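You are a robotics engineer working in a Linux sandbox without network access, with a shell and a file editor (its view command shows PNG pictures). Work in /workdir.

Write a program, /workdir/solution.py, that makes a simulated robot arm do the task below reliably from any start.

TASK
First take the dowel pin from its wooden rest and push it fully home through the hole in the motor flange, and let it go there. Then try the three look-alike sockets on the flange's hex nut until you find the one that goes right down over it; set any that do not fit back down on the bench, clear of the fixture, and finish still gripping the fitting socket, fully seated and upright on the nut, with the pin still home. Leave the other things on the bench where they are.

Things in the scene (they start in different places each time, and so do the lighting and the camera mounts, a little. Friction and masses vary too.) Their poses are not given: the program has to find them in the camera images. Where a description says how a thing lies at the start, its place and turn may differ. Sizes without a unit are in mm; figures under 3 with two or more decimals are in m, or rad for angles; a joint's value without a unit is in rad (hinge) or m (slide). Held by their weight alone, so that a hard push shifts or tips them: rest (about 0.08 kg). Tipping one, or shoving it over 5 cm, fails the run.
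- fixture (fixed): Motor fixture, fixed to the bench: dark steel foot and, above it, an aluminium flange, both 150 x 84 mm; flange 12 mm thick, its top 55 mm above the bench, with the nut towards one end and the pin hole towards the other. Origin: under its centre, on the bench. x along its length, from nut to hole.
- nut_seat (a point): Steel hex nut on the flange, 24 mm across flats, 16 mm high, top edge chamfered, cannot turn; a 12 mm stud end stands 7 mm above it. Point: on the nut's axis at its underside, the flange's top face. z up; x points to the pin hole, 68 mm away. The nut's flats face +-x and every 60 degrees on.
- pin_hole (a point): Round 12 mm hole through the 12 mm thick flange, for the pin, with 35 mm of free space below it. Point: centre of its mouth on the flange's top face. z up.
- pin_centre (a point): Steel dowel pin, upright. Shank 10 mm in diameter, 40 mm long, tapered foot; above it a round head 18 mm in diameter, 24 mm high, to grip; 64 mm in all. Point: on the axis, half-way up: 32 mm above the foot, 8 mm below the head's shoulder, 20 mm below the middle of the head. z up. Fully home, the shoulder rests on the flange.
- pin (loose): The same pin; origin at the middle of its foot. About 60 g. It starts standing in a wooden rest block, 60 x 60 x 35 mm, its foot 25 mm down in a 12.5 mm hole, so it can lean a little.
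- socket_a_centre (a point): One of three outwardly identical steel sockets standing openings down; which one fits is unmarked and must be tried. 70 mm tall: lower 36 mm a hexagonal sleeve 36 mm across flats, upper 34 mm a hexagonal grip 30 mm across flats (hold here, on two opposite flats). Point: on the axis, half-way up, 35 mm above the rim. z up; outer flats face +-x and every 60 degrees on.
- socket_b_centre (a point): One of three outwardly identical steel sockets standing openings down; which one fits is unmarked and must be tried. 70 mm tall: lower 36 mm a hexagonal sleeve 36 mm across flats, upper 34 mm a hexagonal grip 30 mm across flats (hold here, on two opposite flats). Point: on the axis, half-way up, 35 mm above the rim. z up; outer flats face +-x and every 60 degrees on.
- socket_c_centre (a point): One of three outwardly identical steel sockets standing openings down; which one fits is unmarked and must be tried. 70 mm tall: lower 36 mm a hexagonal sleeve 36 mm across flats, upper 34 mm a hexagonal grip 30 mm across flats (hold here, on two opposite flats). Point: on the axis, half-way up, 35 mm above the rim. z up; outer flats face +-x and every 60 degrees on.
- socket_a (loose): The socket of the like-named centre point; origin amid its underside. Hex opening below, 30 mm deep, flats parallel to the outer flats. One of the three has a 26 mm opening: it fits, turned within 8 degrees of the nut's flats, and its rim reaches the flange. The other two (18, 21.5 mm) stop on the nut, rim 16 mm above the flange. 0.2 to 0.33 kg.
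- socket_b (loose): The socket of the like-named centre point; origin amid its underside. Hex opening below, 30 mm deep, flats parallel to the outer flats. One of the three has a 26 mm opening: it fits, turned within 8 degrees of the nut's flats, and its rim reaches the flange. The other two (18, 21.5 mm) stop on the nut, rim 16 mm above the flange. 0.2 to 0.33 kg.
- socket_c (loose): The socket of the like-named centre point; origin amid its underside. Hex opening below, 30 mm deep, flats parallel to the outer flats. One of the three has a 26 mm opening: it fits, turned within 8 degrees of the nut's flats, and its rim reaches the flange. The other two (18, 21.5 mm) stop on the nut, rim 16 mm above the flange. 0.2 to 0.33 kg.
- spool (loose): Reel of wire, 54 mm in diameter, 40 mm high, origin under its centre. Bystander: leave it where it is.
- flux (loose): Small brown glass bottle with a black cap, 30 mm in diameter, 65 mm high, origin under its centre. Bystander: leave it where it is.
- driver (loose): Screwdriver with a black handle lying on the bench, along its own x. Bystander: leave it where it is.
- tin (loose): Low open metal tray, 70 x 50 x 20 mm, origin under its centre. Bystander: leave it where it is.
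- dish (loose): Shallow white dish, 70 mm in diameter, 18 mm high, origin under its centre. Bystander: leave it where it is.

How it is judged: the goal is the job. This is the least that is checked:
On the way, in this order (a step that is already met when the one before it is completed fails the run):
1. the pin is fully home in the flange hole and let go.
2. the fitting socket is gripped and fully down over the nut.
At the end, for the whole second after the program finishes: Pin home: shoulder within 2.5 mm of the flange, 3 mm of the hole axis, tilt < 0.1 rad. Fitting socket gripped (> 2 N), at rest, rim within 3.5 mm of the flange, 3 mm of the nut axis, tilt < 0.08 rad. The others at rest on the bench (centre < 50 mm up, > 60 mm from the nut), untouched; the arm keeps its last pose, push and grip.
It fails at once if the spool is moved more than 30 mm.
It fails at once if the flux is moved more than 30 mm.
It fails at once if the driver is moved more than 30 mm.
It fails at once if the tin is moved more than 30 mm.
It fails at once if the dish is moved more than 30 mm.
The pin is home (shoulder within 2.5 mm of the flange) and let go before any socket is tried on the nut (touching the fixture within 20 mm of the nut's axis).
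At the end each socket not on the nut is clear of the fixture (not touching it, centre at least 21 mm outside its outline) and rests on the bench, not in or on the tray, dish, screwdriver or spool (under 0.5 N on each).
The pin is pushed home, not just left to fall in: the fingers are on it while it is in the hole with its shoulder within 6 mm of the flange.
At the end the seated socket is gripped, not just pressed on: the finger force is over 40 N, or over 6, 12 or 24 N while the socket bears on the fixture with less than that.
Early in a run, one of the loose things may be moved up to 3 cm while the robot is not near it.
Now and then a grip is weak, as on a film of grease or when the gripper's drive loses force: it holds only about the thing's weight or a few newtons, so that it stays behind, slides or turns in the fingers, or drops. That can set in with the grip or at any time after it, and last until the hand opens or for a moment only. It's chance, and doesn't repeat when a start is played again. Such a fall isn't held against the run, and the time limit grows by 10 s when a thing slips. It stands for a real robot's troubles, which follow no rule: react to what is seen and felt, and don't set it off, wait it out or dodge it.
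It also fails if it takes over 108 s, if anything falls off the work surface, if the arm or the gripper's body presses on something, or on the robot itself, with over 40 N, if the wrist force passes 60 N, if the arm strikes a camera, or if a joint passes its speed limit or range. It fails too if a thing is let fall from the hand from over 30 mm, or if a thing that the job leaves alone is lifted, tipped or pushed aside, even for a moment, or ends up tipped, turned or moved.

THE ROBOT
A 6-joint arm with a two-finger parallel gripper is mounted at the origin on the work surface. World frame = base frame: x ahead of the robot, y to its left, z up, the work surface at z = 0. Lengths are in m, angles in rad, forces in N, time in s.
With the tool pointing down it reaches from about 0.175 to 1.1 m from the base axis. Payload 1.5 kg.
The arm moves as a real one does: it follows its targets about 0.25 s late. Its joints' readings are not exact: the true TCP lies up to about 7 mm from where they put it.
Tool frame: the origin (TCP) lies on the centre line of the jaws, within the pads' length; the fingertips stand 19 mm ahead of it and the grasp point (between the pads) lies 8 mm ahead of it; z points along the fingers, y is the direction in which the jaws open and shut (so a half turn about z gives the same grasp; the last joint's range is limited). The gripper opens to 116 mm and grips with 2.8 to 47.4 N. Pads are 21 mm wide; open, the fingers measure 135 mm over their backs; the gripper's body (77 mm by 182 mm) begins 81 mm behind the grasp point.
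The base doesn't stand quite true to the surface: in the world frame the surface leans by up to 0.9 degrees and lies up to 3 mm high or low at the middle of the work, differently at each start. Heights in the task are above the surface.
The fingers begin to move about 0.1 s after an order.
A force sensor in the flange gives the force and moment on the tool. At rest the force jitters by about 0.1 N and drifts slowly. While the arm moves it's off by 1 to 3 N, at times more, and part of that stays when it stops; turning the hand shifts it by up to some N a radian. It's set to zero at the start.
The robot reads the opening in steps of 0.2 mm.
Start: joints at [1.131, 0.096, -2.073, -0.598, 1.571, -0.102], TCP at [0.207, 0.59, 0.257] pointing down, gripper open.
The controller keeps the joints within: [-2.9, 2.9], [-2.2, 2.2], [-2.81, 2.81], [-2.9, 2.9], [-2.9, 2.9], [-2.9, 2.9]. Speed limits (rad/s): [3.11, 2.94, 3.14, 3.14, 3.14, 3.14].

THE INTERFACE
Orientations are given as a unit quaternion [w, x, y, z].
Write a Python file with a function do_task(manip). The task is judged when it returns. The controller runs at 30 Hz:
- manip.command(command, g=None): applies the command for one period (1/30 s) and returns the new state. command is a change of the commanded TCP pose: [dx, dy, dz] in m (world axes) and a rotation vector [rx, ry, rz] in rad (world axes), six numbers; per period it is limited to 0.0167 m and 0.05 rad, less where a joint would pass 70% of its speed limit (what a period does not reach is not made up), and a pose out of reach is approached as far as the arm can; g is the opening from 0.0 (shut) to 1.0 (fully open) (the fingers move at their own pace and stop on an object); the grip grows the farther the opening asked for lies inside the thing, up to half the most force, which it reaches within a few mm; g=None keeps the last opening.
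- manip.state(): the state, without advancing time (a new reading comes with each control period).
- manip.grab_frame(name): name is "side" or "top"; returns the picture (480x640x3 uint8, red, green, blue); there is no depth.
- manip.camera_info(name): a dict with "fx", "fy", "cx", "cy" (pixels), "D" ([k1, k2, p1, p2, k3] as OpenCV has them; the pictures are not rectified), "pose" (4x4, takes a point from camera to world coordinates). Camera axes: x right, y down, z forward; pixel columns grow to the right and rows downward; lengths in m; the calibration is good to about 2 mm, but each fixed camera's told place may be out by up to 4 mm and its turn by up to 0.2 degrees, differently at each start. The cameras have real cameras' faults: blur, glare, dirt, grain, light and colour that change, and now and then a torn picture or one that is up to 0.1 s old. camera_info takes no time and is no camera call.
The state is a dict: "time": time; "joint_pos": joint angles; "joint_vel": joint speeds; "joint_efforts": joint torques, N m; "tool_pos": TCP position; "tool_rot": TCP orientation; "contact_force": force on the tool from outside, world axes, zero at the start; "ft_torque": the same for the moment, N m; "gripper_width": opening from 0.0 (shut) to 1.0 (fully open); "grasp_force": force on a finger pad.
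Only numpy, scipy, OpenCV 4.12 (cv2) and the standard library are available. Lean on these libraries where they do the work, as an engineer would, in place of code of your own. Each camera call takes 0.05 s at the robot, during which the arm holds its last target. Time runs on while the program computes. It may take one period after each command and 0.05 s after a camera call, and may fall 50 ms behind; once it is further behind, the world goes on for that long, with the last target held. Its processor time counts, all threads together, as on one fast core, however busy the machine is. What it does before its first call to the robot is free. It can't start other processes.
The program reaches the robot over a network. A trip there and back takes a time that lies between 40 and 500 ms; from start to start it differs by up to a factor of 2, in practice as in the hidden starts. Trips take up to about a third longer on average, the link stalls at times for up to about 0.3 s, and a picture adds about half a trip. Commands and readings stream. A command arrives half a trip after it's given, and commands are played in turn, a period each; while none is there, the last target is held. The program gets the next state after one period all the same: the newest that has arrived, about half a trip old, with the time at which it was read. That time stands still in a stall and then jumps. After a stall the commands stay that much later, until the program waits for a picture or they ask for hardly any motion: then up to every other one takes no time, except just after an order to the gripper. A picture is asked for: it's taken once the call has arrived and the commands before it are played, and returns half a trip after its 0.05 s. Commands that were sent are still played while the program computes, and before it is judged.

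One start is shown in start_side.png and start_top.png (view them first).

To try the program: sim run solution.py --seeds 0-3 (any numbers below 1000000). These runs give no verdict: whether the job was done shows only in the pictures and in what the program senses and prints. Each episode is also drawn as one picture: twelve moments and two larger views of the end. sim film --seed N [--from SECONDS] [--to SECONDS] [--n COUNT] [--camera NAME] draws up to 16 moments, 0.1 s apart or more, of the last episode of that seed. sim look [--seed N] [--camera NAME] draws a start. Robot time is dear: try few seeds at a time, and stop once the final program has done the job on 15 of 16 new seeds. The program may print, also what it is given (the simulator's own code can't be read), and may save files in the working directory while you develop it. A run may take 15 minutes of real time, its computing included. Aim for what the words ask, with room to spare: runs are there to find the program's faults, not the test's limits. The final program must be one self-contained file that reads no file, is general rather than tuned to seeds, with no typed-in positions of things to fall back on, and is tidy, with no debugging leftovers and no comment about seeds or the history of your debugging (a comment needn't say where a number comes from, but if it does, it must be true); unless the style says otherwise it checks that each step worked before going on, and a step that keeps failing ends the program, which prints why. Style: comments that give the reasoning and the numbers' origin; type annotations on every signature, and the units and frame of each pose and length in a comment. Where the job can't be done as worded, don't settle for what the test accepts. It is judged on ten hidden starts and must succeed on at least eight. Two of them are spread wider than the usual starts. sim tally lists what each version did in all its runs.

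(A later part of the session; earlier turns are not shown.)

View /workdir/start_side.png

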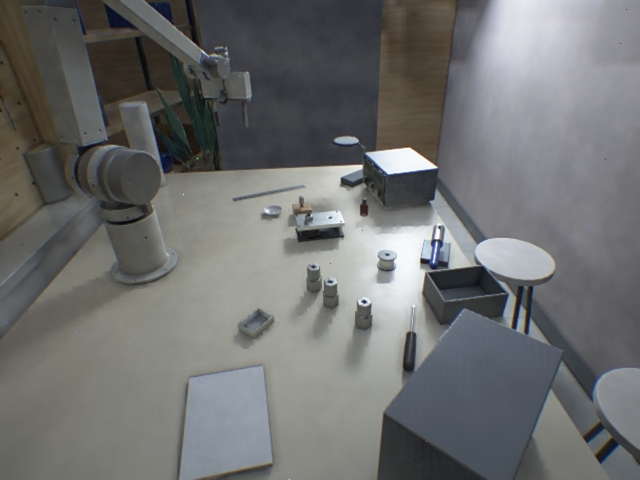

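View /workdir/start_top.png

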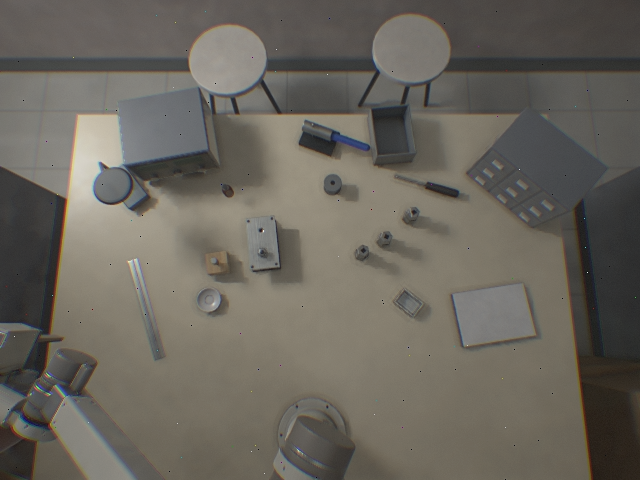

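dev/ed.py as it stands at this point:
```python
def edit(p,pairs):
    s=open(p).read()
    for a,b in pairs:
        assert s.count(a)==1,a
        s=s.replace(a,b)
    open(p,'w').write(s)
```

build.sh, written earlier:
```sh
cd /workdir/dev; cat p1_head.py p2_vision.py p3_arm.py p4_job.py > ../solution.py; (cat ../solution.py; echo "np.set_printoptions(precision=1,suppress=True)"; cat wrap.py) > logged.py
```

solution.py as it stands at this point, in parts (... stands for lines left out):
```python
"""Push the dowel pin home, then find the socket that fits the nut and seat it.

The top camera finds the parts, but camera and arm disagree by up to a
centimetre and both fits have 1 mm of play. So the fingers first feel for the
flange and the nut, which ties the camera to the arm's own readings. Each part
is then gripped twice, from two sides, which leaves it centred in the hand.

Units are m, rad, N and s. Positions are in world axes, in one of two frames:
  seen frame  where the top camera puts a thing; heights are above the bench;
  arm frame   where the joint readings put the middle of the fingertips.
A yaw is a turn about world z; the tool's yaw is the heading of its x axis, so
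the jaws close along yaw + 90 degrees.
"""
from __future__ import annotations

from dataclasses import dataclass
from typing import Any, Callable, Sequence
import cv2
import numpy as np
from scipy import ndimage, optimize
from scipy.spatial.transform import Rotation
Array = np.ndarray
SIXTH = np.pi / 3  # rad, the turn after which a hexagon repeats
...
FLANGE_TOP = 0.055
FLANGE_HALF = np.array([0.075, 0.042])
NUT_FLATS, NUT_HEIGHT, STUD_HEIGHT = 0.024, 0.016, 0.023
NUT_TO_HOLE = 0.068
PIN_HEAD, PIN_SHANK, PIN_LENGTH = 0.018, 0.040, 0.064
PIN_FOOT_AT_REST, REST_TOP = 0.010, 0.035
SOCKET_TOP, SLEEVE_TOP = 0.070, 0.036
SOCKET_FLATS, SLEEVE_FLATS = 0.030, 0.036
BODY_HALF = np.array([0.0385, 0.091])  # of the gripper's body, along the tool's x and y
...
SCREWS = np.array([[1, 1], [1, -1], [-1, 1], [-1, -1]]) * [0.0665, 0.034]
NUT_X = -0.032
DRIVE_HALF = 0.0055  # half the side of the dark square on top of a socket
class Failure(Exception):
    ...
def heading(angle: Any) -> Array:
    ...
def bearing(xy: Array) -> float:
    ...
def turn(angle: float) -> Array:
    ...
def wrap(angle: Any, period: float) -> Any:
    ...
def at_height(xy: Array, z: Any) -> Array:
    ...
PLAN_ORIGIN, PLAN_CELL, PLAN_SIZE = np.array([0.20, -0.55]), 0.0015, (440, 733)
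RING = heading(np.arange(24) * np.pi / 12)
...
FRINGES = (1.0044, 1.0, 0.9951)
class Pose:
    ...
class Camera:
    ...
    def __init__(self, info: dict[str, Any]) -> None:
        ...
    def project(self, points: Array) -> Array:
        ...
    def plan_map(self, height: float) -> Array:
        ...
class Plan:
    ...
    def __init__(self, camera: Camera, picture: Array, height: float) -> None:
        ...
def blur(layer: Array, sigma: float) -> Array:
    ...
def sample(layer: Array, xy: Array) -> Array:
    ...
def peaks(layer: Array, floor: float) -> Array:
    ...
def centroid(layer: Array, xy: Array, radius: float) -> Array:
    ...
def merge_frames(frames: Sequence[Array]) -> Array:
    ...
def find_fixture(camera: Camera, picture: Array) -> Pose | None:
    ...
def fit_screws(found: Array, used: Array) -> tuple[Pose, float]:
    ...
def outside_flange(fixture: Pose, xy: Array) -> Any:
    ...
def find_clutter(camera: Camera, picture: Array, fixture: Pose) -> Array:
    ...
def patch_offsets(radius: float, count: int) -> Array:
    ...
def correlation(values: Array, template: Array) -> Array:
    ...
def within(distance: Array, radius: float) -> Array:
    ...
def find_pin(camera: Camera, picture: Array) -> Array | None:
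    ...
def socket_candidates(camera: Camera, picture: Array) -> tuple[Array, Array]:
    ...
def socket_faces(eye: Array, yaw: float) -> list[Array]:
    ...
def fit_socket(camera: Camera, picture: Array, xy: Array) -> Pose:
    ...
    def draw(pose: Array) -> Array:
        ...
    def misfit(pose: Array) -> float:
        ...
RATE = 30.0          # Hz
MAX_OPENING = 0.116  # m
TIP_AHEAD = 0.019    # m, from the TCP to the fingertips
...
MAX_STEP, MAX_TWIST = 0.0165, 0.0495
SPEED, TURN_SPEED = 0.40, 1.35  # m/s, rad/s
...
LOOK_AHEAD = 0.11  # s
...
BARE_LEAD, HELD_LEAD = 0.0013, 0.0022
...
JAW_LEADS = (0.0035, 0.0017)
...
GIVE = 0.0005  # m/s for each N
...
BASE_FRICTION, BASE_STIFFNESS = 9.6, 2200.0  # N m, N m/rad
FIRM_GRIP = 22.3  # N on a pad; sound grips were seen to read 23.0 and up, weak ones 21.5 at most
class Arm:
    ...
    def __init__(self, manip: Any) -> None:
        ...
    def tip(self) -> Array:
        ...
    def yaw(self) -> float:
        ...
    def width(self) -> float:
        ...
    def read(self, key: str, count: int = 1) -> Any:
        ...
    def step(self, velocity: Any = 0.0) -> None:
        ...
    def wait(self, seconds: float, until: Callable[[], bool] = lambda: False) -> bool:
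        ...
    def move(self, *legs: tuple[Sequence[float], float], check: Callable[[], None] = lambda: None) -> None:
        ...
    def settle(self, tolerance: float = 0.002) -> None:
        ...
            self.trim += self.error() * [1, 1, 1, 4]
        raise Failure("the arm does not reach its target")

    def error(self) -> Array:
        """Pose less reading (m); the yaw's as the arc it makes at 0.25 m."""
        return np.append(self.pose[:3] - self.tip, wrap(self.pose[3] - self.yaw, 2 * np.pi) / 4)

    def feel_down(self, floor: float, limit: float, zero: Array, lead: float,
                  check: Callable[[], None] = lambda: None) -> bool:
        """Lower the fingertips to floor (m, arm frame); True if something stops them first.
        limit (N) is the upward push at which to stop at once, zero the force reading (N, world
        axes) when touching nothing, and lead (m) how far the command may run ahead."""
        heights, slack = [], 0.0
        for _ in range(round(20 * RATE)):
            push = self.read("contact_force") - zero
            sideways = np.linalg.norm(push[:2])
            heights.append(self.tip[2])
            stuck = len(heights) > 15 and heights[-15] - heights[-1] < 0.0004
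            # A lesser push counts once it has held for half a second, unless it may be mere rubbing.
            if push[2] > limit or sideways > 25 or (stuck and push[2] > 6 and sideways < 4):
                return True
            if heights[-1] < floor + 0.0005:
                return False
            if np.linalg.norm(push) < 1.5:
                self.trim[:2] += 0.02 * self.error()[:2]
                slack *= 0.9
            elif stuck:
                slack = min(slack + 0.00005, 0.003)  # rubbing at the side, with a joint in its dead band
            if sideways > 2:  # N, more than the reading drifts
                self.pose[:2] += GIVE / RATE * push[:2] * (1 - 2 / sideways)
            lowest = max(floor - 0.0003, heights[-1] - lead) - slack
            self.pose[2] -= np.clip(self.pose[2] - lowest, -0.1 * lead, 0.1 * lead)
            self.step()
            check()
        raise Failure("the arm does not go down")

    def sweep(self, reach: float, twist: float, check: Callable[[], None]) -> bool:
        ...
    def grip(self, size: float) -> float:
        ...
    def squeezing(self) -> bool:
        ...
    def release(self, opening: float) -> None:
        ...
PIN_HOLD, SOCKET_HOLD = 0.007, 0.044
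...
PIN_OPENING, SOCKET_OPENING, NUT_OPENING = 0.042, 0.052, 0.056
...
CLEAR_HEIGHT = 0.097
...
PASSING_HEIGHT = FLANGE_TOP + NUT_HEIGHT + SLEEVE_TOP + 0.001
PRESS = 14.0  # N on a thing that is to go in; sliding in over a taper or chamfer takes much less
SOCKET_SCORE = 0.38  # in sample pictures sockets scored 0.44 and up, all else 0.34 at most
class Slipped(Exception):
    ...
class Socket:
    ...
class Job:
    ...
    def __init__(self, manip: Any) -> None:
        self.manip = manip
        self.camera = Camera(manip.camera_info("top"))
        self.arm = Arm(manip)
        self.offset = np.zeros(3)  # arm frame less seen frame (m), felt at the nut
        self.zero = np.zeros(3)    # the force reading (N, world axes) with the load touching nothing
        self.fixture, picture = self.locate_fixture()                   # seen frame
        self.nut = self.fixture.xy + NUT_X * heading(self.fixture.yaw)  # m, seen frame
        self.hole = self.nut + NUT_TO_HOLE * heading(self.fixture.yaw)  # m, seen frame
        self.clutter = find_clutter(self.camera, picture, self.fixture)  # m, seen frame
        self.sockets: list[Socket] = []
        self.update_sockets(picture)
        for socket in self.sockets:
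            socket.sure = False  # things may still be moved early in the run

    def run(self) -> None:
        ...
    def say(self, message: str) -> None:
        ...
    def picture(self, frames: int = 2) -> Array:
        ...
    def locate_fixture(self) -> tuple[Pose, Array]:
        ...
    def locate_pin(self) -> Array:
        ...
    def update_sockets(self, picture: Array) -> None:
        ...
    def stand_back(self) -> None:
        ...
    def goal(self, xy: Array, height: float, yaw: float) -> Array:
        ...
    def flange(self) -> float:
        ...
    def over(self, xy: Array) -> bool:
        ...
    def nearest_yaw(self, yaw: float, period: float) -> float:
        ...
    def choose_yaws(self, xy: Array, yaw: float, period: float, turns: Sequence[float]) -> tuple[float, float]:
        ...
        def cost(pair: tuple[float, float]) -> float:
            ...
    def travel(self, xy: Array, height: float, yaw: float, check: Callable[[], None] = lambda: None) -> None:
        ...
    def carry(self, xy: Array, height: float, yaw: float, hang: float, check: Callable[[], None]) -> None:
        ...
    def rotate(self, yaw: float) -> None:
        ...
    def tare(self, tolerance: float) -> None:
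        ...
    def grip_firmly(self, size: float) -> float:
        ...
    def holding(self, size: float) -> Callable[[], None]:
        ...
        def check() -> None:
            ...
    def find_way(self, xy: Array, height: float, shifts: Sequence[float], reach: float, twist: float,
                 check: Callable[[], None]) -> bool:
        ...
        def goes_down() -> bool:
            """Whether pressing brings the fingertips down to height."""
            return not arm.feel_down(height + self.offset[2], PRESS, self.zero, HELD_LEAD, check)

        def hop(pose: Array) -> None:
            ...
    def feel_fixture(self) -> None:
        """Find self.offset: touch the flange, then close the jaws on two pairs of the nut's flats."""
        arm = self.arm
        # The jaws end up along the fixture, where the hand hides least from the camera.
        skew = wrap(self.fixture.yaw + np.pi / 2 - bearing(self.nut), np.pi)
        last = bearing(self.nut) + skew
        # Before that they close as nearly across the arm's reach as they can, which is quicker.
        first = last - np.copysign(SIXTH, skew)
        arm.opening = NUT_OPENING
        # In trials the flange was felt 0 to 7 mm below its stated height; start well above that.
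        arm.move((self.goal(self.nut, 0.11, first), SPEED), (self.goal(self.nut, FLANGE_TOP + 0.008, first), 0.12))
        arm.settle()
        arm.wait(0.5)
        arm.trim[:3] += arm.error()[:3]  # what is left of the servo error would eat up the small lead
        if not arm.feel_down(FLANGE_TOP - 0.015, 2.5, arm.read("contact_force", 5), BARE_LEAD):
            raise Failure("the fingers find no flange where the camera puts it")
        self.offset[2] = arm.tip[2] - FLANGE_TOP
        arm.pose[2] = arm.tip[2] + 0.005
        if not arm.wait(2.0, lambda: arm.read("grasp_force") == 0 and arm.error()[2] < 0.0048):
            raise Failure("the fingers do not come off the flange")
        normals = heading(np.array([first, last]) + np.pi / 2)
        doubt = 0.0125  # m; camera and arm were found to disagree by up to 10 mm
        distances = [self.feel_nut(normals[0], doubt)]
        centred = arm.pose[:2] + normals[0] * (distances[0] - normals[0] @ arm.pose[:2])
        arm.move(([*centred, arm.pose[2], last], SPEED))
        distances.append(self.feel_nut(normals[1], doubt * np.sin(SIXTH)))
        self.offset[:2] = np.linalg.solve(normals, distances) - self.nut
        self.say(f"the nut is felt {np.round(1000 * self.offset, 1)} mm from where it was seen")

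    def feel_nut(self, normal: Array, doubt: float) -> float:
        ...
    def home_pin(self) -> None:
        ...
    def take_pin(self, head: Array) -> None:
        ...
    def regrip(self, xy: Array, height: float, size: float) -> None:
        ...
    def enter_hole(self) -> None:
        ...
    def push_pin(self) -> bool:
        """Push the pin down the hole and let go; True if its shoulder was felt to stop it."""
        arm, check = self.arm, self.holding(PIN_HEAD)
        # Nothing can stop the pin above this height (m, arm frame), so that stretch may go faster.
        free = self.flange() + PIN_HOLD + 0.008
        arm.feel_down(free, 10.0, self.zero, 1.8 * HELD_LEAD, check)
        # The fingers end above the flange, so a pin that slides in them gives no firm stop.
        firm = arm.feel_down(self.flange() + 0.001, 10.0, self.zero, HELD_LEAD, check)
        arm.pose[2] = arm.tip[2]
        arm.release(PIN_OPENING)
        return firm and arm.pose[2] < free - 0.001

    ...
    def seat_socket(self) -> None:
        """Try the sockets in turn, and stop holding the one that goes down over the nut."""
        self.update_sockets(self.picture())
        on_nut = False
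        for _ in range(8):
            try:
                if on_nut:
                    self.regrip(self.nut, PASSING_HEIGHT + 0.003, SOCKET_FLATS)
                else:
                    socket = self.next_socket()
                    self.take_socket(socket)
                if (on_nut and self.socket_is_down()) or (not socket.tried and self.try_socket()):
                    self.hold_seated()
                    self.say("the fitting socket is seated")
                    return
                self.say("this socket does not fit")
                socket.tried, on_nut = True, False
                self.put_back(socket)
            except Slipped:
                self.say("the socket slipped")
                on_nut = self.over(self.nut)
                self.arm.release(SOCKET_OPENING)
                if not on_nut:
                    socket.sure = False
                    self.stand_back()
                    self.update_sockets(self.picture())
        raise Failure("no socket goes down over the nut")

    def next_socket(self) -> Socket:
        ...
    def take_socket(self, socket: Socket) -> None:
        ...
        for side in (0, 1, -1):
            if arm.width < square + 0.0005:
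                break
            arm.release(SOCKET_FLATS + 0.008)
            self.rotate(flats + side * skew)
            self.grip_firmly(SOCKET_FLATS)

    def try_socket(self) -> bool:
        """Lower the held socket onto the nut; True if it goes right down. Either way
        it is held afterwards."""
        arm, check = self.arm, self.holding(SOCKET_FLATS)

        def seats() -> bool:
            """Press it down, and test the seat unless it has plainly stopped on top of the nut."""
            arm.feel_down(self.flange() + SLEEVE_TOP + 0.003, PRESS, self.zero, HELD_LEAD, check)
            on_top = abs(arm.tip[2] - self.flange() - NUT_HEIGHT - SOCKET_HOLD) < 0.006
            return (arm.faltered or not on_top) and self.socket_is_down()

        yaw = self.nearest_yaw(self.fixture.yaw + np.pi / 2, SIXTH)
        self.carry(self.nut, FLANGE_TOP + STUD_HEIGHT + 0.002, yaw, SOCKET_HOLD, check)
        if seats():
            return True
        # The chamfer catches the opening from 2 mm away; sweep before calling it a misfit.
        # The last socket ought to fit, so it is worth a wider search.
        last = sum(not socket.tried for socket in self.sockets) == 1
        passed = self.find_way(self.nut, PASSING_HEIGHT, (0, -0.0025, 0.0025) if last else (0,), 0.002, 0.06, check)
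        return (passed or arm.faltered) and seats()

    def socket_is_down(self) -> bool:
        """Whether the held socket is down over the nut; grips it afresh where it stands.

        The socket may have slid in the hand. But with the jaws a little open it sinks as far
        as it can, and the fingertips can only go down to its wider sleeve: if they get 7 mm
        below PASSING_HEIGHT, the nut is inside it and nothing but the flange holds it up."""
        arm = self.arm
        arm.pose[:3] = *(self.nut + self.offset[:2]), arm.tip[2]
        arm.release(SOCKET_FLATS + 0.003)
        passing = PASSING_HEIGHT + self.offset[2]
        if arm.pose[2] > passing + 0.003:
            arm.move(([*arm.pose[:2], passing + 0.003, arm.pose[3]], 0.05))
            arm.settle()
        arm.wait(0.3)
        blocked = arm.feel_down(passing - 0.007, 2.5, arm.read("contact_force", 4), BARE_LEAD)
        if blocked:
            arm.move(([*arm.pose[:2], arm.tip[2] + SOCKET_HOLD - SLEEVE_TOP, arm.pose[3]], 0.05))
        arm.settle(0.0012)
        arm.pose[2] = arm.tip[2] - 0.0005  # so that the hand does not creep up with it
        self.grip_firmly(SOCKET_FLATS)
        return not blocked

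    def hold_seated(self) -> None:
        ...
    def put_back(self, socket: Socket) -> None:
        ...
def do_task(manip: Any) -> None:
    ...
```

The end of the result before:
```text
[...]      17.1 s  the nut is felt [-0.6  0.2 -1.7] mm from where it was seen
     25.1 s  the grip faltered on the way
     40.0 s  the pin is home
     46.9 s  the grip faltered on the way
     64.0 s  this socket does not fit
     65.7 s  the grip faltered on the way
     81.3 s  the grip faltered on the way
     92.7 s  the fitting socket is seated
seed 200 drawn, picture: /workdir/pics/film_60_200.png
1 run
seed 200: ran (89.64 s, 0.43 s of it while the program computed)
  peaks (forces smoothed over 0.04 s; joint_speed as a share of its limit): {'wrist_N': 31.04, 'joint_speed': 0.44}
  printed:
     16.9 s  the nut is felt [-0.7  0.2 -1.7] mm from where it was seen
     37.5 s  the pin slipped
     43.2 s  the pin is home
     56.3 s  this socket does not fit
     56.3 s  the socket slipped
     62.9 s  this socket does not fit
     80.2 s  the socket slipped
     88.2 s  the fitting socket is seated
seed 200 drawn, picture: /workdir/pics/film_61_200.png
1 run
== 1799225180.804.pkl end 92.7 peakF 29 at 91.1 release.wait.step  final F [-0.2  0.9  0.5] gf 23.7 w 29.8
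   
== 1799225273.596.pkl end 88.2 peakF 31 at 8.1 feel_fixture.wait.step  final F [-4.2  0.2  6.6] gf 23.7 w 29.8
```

```bash
cd /workdir; python3 - <<'E'
import sys; sys.path.insert(0,'dev')
from ed import edit
edit('dev/p3_arm.py',[
('''    def feel_down(self, floor: float, limit: float, zero: Array, lead: float,
                  check: Callable[[], None] = lambda: None) -> bool:''','''    def feel_down(self, floor: float, limit: float, zero: Array,
                  check: Callable[[], None] = lambda: None, held_lead: float = HELD_LEAD) -> bool:'''),
('''when touching nothing, and lead (m) how far the command may run ahead."""''','''when touching nothing, and held_lead (m) the lead while something is firmly held."""'''),
('''            lowest = max(floor''','''            # A weak grip lets the fingertips themselves slide down onto something.
            lead = held_lead if self.read("grasp_force") > FIRM_GRIP else BARE_LEAD
            lowest = max(floor'''),
])
s=open('dev/p4_job.py').read()
s=s.replace(', HELD_LEAD, check)',', check)').replace(', BARE_LEAD)',')').replace('1.8 * HELD_LEAD, check)','check, 1.8 * HELD_LEAD)')
open('dev/p4_job.py','w').write(s)
edit('dev/p4_job.py',[
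('''                    self.take_socket(socket)
''','''                    self.take_socket(socket)
                    self.lift_socket()
'''),
('''    def try_socket(''','''    def lift_socket(self) -> None:
        """Raise the gripped socket a little. If the grip turns weak, stand it down and
        grip it afresh now, while a slip can do no harm."""
        arm, start = self.arm, self.arm.pose.copy()
        for _ in range(2):
            arm.move((start + [0, 0, 0.012, 0], 0.05))
            if not arm.faltered:
                return
            self.say("the grip turned weak")
            self.tare(0.002)
            arm.feel_down(start[2], 2.5, self.zero)
            arm.pose[2] = arm.tip[2]
            arm.release(SOCKET_FLATS + 0.008)
            arm.move((start, 0.05))
            arm.settle(0.0012)
            self.grip_firmly(SOCKET_FLATS)

    def try_socket('''),
('''        self.fixture, picture = self.locate_fixture()                   # seen frame
        self.nut = self.fixture.xy + NUT_X * heading(self.fixture.yaw)  # m, seen frame
        self.hole = self.nut + NUT_TO_HOLE * heading(self.fixture.yaw)  # m, seen frame
''','''        self.fixture, picture = self.locate_fixture()                    # seen frame
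        self.nut = self.fixture.xy + NUT_X * heading(self.fixture.yaw)   # m, seen frame
        self.hole = self.nut + NUT_TO_HOLE * heading(self.fixture.yaw)   # m, seen frame
''')])
E
sh dev/build.sh; grep -n "feel_down\|_LEAD" solution.py; awk 'length>120' solution.py; sed -n '/^# ---.* arm$/,/^class Job/p' solution.py
```

```text
373:BARE_LEAD, HELD_LEAD = 0.0013, 0.0022
375:JAW_LEADS = (0.0035, 0.0017)
472:    def feel_down(self, floor: float, limit: float, zero: Array,
473:                  check: Callable[[], None] = lambda: None, held_lead: float = HELD_LEAD) -> bool:
496:            lead = held_lead if self.read("grasp_force") > FIRM_GRIP else BARE_LEAD
769:            return not arm.feel_down(height + self.offset[2], PRESS, self.zero, check)
807:        if not arm.feel_down(FLANGE_TOP - 0.015, 2.5, arm.read("contact_force", 5)):
826:        lead = np.interp(abs(normal @ self.nut) / np.linalg.norm(self.nut), (0.4, 0.7), JAW_LEADS)
909:        arm.feel_down(free, 10.0, self.zero, check, 1.8 * HELD_LEAD)
911:        firm = arm.feel_down(self.flange() + 0.001, 10.0, self.zero, check)
997:            arm.feel_down(start[2], 2.5, self.zero)
1011:            arm.feel_down(self.flange() + SLEEVE_TOP + 0.003, PRESS, self.zero, check)
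1039:        blocked = arm.feel_down(passing - 0.007, 2.5, arm.read("contact_force", 4))
1068:        if not arm.feel_down(self.offset[2] + SOCKET_HOLD - 0.015, 2.5, self.zero, check):
# --------------------------------------------------------------------- arm

RATE = 30.0          # Hz
MAX_OPENING = 0.116  # m
TIP_AHEAD = 0.019    # m, from the TCP to the fingertips
# Just inside what the controller passes in one period: 0.0167 m and 0.05 rad.
MAX_STEP, MAX_TWIST = 0.0165, 0.0495
SPEED, TURN_SPEED = 0.40, 1.35  # m/s, rad/s
# The arm was measured to follow like a delay and a 0.14 s first-order lag. Commanding
# the path most of that lag ahead removes the slow tail at the end of every move.
LOOK_AHEAD = 0.11  # s
# A touch is reported some 0.3 s late, so a feeling move never commands more than a set lead
# (m) beyond the last reading; that bounds the force however slow the link is. Measured per
# mm of lead: about 28 N for fingertips on the flange, and up to 11 N for a held thing.
BARE_LEAD, HELD_LEAD = 0.0013, 0.0022
# For a jaw on the nut it is up to 10 N across the arm's reach, but 20 N along it.
JAW_LEADS = (0.0035, 0.0017)
# Sideways the hand is some 3 N/mm stiff; giving way this fast stays stable with 0.5 s of delay.
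GIVE = 0.0005  # m/s for each N
# In contact the servos no longer work against friction, so a joint that reverses stands still
# until its command has crossed a dead band. These are the base joint's, from its torque readings.
BASE_FRICTION, BASE_STIFFNESS = 9.6, 2200.0  # N m, N m/rad
FIRM_GRIP = 22.3  # N on a pad; sound grips were seen to read 23.0 and up, weak ones 21.5 at most


class Arm:
    """Streams downward-pointing fingertip poses (x, y, z in m, arm frame; yaw in rad)."""

    def __init__(self, manip: Any) -> None:
        self.manip = manip
        self.readings = [manip.state()]
        self.pose = np.append(self.tip, self.yaw)  # where the fingertips are meant to be
        self.sent = self.pose.copy()               # the sum of all commands so far
        self.trim = np.zeros(4)                    # added to the commands to cancel servo error
        self.opening = self.width                  # m, the opening asked for
        self.faltered = False                      # whether the grip has been weak since it was taken

    @property
    def tip(self) -> Array:
        """The fingertips' position as last read (m, arm frame)."""
        state = self.readings[-1]
        return state["tool_pos"] + Rotation.from_quat(np.roll(state["tool_rot"], -1)).apply([0, 0, TIP_AHEAD])

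    @property
    def yaw(self) -> float:
        """The tool's yaw as last read (rad)."""
        x_axis = Rotation.from_quat(np.roll(self.readings[-1]["tool_rot"], -1)).apply([1, 0, 0])
        return float(np.arctan2(x_axis[1], x_axis[0]))

    @property
    def width(self) -> float:
        """The opening as last read (m)."""
        return self.readings[-1]["gripper_width"] * MAX_OPENING

    def read(self, key: str, count: int = 1) -> Any:
        """The mean of the last count readings of a state entry."""
        return np.mean([state[key] for state in self.readings[-count:]], 0)

    def step(self, velocity: Any = 0.0) -> None:
        """Command self.pose for one period; velocity (m/s, rad/s) is the path's there."""
        change = self.pose + self.trim + LOOK_AHEAD * velocity - self.sent
        change[:3] *= MAX_STEP / max(MAX_STEP, np.linalg.norm(change[:3]))
        change[3] = np.clip(change[3], -MAX_TWIST, MAX_TWIST)
        self.sent += change
        self.readings.append(self.manip.command([*change[:3], 0.0, 0.0, change[3]],
                                                float(np.clip(self.opening / MAX_OPENING, 0, 1))))
        self.faltered |= self.readings[-1]["grasp_force"] < FIRM_GRIP

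    def wait(self, seconds: float, until: Callable[[], bool] = lambda: False) -> bool:
        """Hold the pose for seconds, or until the test passes; True if it did."""
        for _ in range(round(seconds * RATE)):
            self.step()
            if until():
                return True
        return False

    def move(self, *legs: tuple[Sequence[float], float], check: Callable[[], None] = lambda: None) -> None:
        """Run through (pose, speed in m/s) legs with rounded corners; check runs each period."""
        poses, times = [self.pose], [0.0]
        for pose, speed in legs:
            start, end = poses[-1], np.array(pose, float)
            swing = bearing(end[:2]) - bearing(start[:2])
            # The last joint undoes the base's swing too, and is cut off at 70% of 3.14 rad/s.
            times.append(times[-1] + max(np.linalg.norm(end[:3] - start[:3]) / speed,
                                         abs(end[3] - start[3]) / TURN_SPEED,
                                         abs(end[3] - start[3] - swing) / 1.7, abs(swing) / 1.5, 1e-6))
            poses.append(end)
        window = np.hanning(12)[1:-1]  # rounds each change of velocity over a third of a second
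        clock = np.arange(-len(window), times[-1] * RATE + len(window)) / RATE
        path = np.stack([np.convolve(np.interp(clock, times, axis), window / window.sum(), "valid")
                         for axis in np.transpose(poses)], -1)
        for pose, velocity in zip(path[1:], np.gradient(path, axis=0)[1:] * RATE):
            self.pose = pose
            self.step(velocity)
            check()
        self.pose = poses[-1]

    def settle(self, tolerance: float = 0.002) -> None:
        """Wait until the readings put the fingertips within tolerance (m) of their pose,
        or as near as something under them allows."""
        for _ in range(3):
            if self.wait(1.5, lambda: np.abs(self.error()).max() < tolerance):
                return
            if self.read("contact_force")[2] > 8:  # N; the free reading in z stays within 4 N
                self.pose[2] = self.tip[2]
                return
            self.trim += self.error() * [1, 1, 1, 4]
        raise Failure("the arm does not reach its target")

    def error(self) -> Array:
        """Pose less reading (m); the yaw's as the arc it makes at 0.25 m."""
        return np.append(self.pose[:3] - self.tip, wrap(self.pose[3] - self.yaw, 2 * np.pi) / 4)

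    def feel_down(self, floor: float, limit: float, zero: Array,
                  check: Callable[[], None] = lambda: None, held_lead: float = HELD_LEAD) -> bool:
        """Lower the fingertips to floor (m, arm frame); True if something stops them first.
        limit (N) is the upward push at which to stop at once, zero the force reading (N, world
        axes) when touching nothing, and held_lead (m) the lead while something is firmly held."""
        heights, slack = [], 0.0
        for _ in range(round(20 * RATE)):
            push = self.read("contact_force") - zero
            sideways = np.linalg.norm(push[:2])
            heights.append(self.tip[2])
            stuck = len(heights) > 15 and heights[-15] - heights[-1] < 0.0004
            # A lesser push counts once it has held for half a second, unless it may be mere rubbing.
            if push[2] > limit or sideways > 25 or (stuck and push[2] > 6 and sideways < 4):
                return True
            if heights[-1] < floor + 0.0005:
                return False
            if np.linalg.norm(push) < 1.5:
                self.trim[:2] += 0.02 * self.error()[:2]
                slack *= 0.9
            elif stuck:
                slack = min(slack + 0.00005, 0.003)  # rubbing at the side, with a joint in its dead band
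            if sideways > 2:  # N, more than the reading drifts
                self.pose[:2] += GIVE / RATE * push[:2] * (1 - 2 / sideways)
            # A weak grip lets the fingertips themselves slide down onto something.
            lead = held_lead if self.read("grasp_force") > FIRM_GRIP else BARE_LEAD
            lowest = max(floor - 0.0003, heights[-1] - lead) - slack
            self.pose[2] -= np.clip(self.pose[2] - lowest, -0.1 * lead, 0.1 * lead)
            self.step()
            check()
        raise Failure("the arm does not go down")

    def sweep(self, reach: float, twist: float, check: Callable[[], None]) -> bool:
        """Slide the held thing, still pressed down, reach (m) to each side while rocking it by
        twist (rad); True, and stopped there, if it sinks in. Only the base and the last joint
        move, because reversing the others would upset the height."""
        start, origin = self.pose.copy(), self.tip
        radius = np.hypot(*origin[:2])
        across = heading(bearing(origin[:2]) + np.pi / 2)
        speed, overrun = 0.005, 0.0017  # m/s, and the way (m) made before a reading has its effect
        torque = self.read("joint_efforts")[0]
        way, sunk, phase = (1 if torque > 0 else -1), False, 0.0
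        for direction in (way, -way):
            self.pose[:2] += across * radius * (direction * BASE_FRICTION - torque) / BASE_STIFFNESS
            torque = direction * BASE_FRICTION
            for _ in range(round(3 * RATE)):
                sunk = self.tip[2] < origin[2] - 0.001
                aside = (self.tip - origin)[:2] @ across
                if sunk or direction * aside > (reach - overrun if direction == way else reach):
                    break
                phase += 2 * np.pi / RATE
                self.pose[:2] += across * direction * speed / RATE
                self.pose[3] = start[3] + twist * np.sin(phase)
                self.step()
                check()
            if sunk:
                break
        self.pose[:2] = start[:2] + across * (aside + direction * overrun / 2)
        self.pose[3] += wrap(self.yaw - self.pose[3], 2 * np.pi) if sunk else start[3] - self.pose[3]
        return sunk

    def grip(self, size: float) -> float:
        """Close at full force on a thing of about size (m); returns the width reached (m)."""
        # Asking for only a little less lets a lost thing show at once as a narrower opening.
        self.opening = size - 0.005
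        self.wait(2.0, lambda: self.width < size - 0.004 or self.squeezing())
        self.faltered = self.read("grasp_force") < FIRM_GRIP
        return self.width

    def squeezing(self) -> bool:
        """Whether the last three readings show the fingers at rest on something."""
        recent = self.readings[-3:]
        return (recent[-1]["time"] - recent[0]["time"] > 0.04  # the clock stands still in a stall
                and min(state["grasp_force"] for state in recent) > 1
                and np.ptp([state["gripper_width"] for state in recent]) < 0.001)

    def release(self, opening: float) -> None:
        """Open to opening (m) and wait until the fingers are seen to move off."""
        held, self.opening = self.width, opening
        if not self.wait(2.0, lambda: self.width > min(held + 0.002, opening - 0.001)):
            raise Failure("the gripper does not open")


# --------------------------------------------------------------------- job

# Where the fingertips take hold (m): above the pin's shoulder, and above the socket's rim.
# Both leave room for the bench's lean, some 5 mm between the fixture and the parts.
PIN_HOLD, SOCKET_HOLD = 0.007, 0.044
# Openings (m) for coming down around a thing whose place is known to a few mm, and
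# around the nut, whose place may be out by 14 mm until it has been felt.
PIN_OPENING, SOCKET_OPENING, NUT_OPENING = 0.042, 0.052, 0.056
# Whatever hangs lowest travels at this height (m): the seated pin is the tallest thing
# in the way, at 79 mm, and rounded corners and sticking joints take the rest.
CLEAR_HEIGHT = 0.097
# Fingertips at this height (m, seen frame) are just above the sleeve of a socket that stands on
# top of the nut. A held socket that lets them get so low has therefore passed over the nut.
PASSING_HEIGHT = FLANGE_TOP + NUT_HEIGHT + SLEEVE_TOP + 0.001
PRESS = 14.0  # N on a thing that is to go in; sliding in over a taper or chamfer takes much less
SOCKET_SCORE = 0.38  # in sample pictures sockets scored 0.44 and up, all else 0.34 at most


class Slipped(Exception):
    """The thing in the hand has been lost, or was never gripped."""


@dataclass
class Socket:
    """What is known of one socket (seen frame)."""
    pose: Pose                # where it last stood on the bench; yaw = a flat's normal
    sure: bool = True         # whether it can be trusted to stand there still
    home: Pose | None = None  # where it was first picked up; yaw = the tool's
    tried: bool = False


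class Job:
```

```bash
cd /workdir; python3 - <<'E'
import sys; sys.path.insert(0,'dev')
from ed import edit
s=open('dev/p3_arm.py').read()
a=s.index('        heights, slack = [], 0.0'); b=s.index('            lowest = max(')
s=s[:a]+'''        heights: list[float] = []
        slack = 0.0  # m, lead added to get a joint out of its dead band

        def still_for(seconds: float) -> bool:
            """Whether the hand has hardly come down for that long."""
            count = round(seconds * RATE)
            return len(heights) > count and heights[-count] - heights[-1] < 0.0004

        for _ in range(round(20 * RATE)):
            push = self.read("contact_force") - zero
            sideways, free = np.linalg.norm(push[:2]), np.linalg.norm(push) < 1.5
            heights.append(self.tip[2])
            # A lesser push counts once it has held for half a second, unless it may be mere rubbing.
            if push[2] > limit or sideways > 25 or (still_for(0.5) and push[2] > 6 and sideways < 4):
                return True
            if heights[-1] < floor + 0.0005:
                return False
            if free:
                self.trim[:2] += 0.02 * self.error()[:2]  # slow enough to ignore the readings' delay
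            elif sideways > 2:  # N, more than the reading drifts
                self.pose[:2] += GIVE / RATE * push[:2] * (1 - 2 / sideways)
            if still_for(3.0 if free else 0.5):
                slack += 0.00005
            elif free:
                slack *= 0.9
            # A weak grip counts as none, as it lets the fingertips themselves slide down onto something.
            held = self.read("grasp_force") > FIRM_GRIP
            lead = held_lead if held else BARE_LEAD
            slack = min(slack, 0.003 if held or still_for(3.0) else 0.0005)
'''+s[b:]
open('dev/p3_arm.py','w').write(s)
edit('dev/p4_job.py',[
('''# Openings (m) for coming down around a thing whose place is known to a few mm, and
# around the nut, whose place may be out by 14 mm until it has been felt.
''','''# Openings (m) for coming down around a thing. They leave about 10 mm on each side of
# the pin and a socket, and 14 mm at the nut, which has not been felt yet.
'''),
('# Nothing can stop the pin above this height (m, arm frame), so that stretch may go faster.','# The shoulder should not land above this height (m, arm frame), so that stretch may go faster.'),
])
edit('dev/p1_head.py',[('''is then gripped twice, from two sides, which leaves it centred in the hand.
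''','''is then gripped twice, from two sides, which leaves it centred in the hand.
A part that slips is gripped afresh or looked for again; one that has fallen
on its side is not picked up.
''')])
E
sh dev/build.sh; awk 'length>120' solution.py; python3 - <<'E'
import ast
t=ast.parse(open('/workdir/solution.py').read())
for n in ast.walk(t):
    if isinstance(n,ast.FunctionDef):
        a=n.args; miss=[x.arg for x in a.args+a.kwonlyargs+([a.vararg] if a.vararg else []) if x.annotation is None and x.arg!='self']
        if miss or n.returns is None: print('annot',n.name,miss)
names=[n.id for n in ast.walk(t) if isinstance(n,ast.Name) and isinstance(n.ctx,ast.Load)]+[n.attr for n in ast.walk(t) if isinstance(n,ast.Attribute)]
for n in ast.walk(t):
    if isinstance(n,ast.Name) and isinstance(n.ctx,ast.Store) and n.id not in names and n.id!='_': print('unused',n.id)
    if isinstance(n,ast.FunctionDef) and n.name not in names: print('unused fn',n.name)
E
sim run solution.py --seeds 300-303
```

```text
unused fn do_task
unused fn __init__
unused fn __init__
unused fn __init__
unused fn __init__
seed 300: ran (88.35 s, 0.25 s of it while the program computed)
  peaks (forces smoothed over 0.04 s; joint_speed as a share of its limit): {'wrist_N': 25.64, 'joint_speed': 0.43}
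  printed:
     17.0 s  the nut is felt [-2.2 -2.8 -3.5] mm from where it was seen
     34.5 s  the pin is home
     49.2 s  this socket does not fit
     66.6 s  this socket does not fit
     86.9 s  the fitting socket is seated
seed 301: ran (70.2 s, 0.23 s of it while the program computed)
  peaks (forces smoothed over 0.04 s; joint_speed as a share of its limit): {'wrist_N': 25.79, 'joint_speed': 0.43}
  printed:
     16.0 s  the nut is felt [-2.4  2.7 -6.6] mm from where it was seen
     33.9 s  the pin is home
     47.3 s  this socket does not fit
     67.4 s  the socket slipped
    Stopped: the thing lost over the fixture is not there to be gripped again
seed 302: ran (94.17 s, 0.24 s of it while the program computed)
  peaks (forces smoothed over 0.04 s; joint_speed as a share of its limit): {'wrist_N': 37.99, 'joint_speed': 0.54}
  printed:
     16.8 s  the nut is felt [-6.2  0.1 -3.6] mm from where it was seen
     36.6 s  the pin is home
     50.9 s  this socket does not fit
     68.8 s  this socket does not fit
     92.7 s  the fitting socket is seated
seed 303: ran (51.53 s, 0.22 s of it while the program computed)
  peaks (forces smoothed over 0.04 s; joint_speed as a share of its limit): {'wrist_N': 31.36, 'joint_speed': 0.43}
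  printed:
     16.4 s  the nut is felt [-4.1 -1.9 -5.7] mm from where it was seen
     33.1 s  the pin is home
     48.6 s  the grip feels weak
     50.0 s  the fitting socket is seated
seed 300 drawn, picture: /workdir/pics/film_65_300.png
seed 301 drawn, picture: /workdir/pics/film_65_301.png
seed 302 drawn, picture: /workdir/pics/film_65_302.png
seed 303 drawn, picture: /workdir/pics/film_65_303.png
4 run
```

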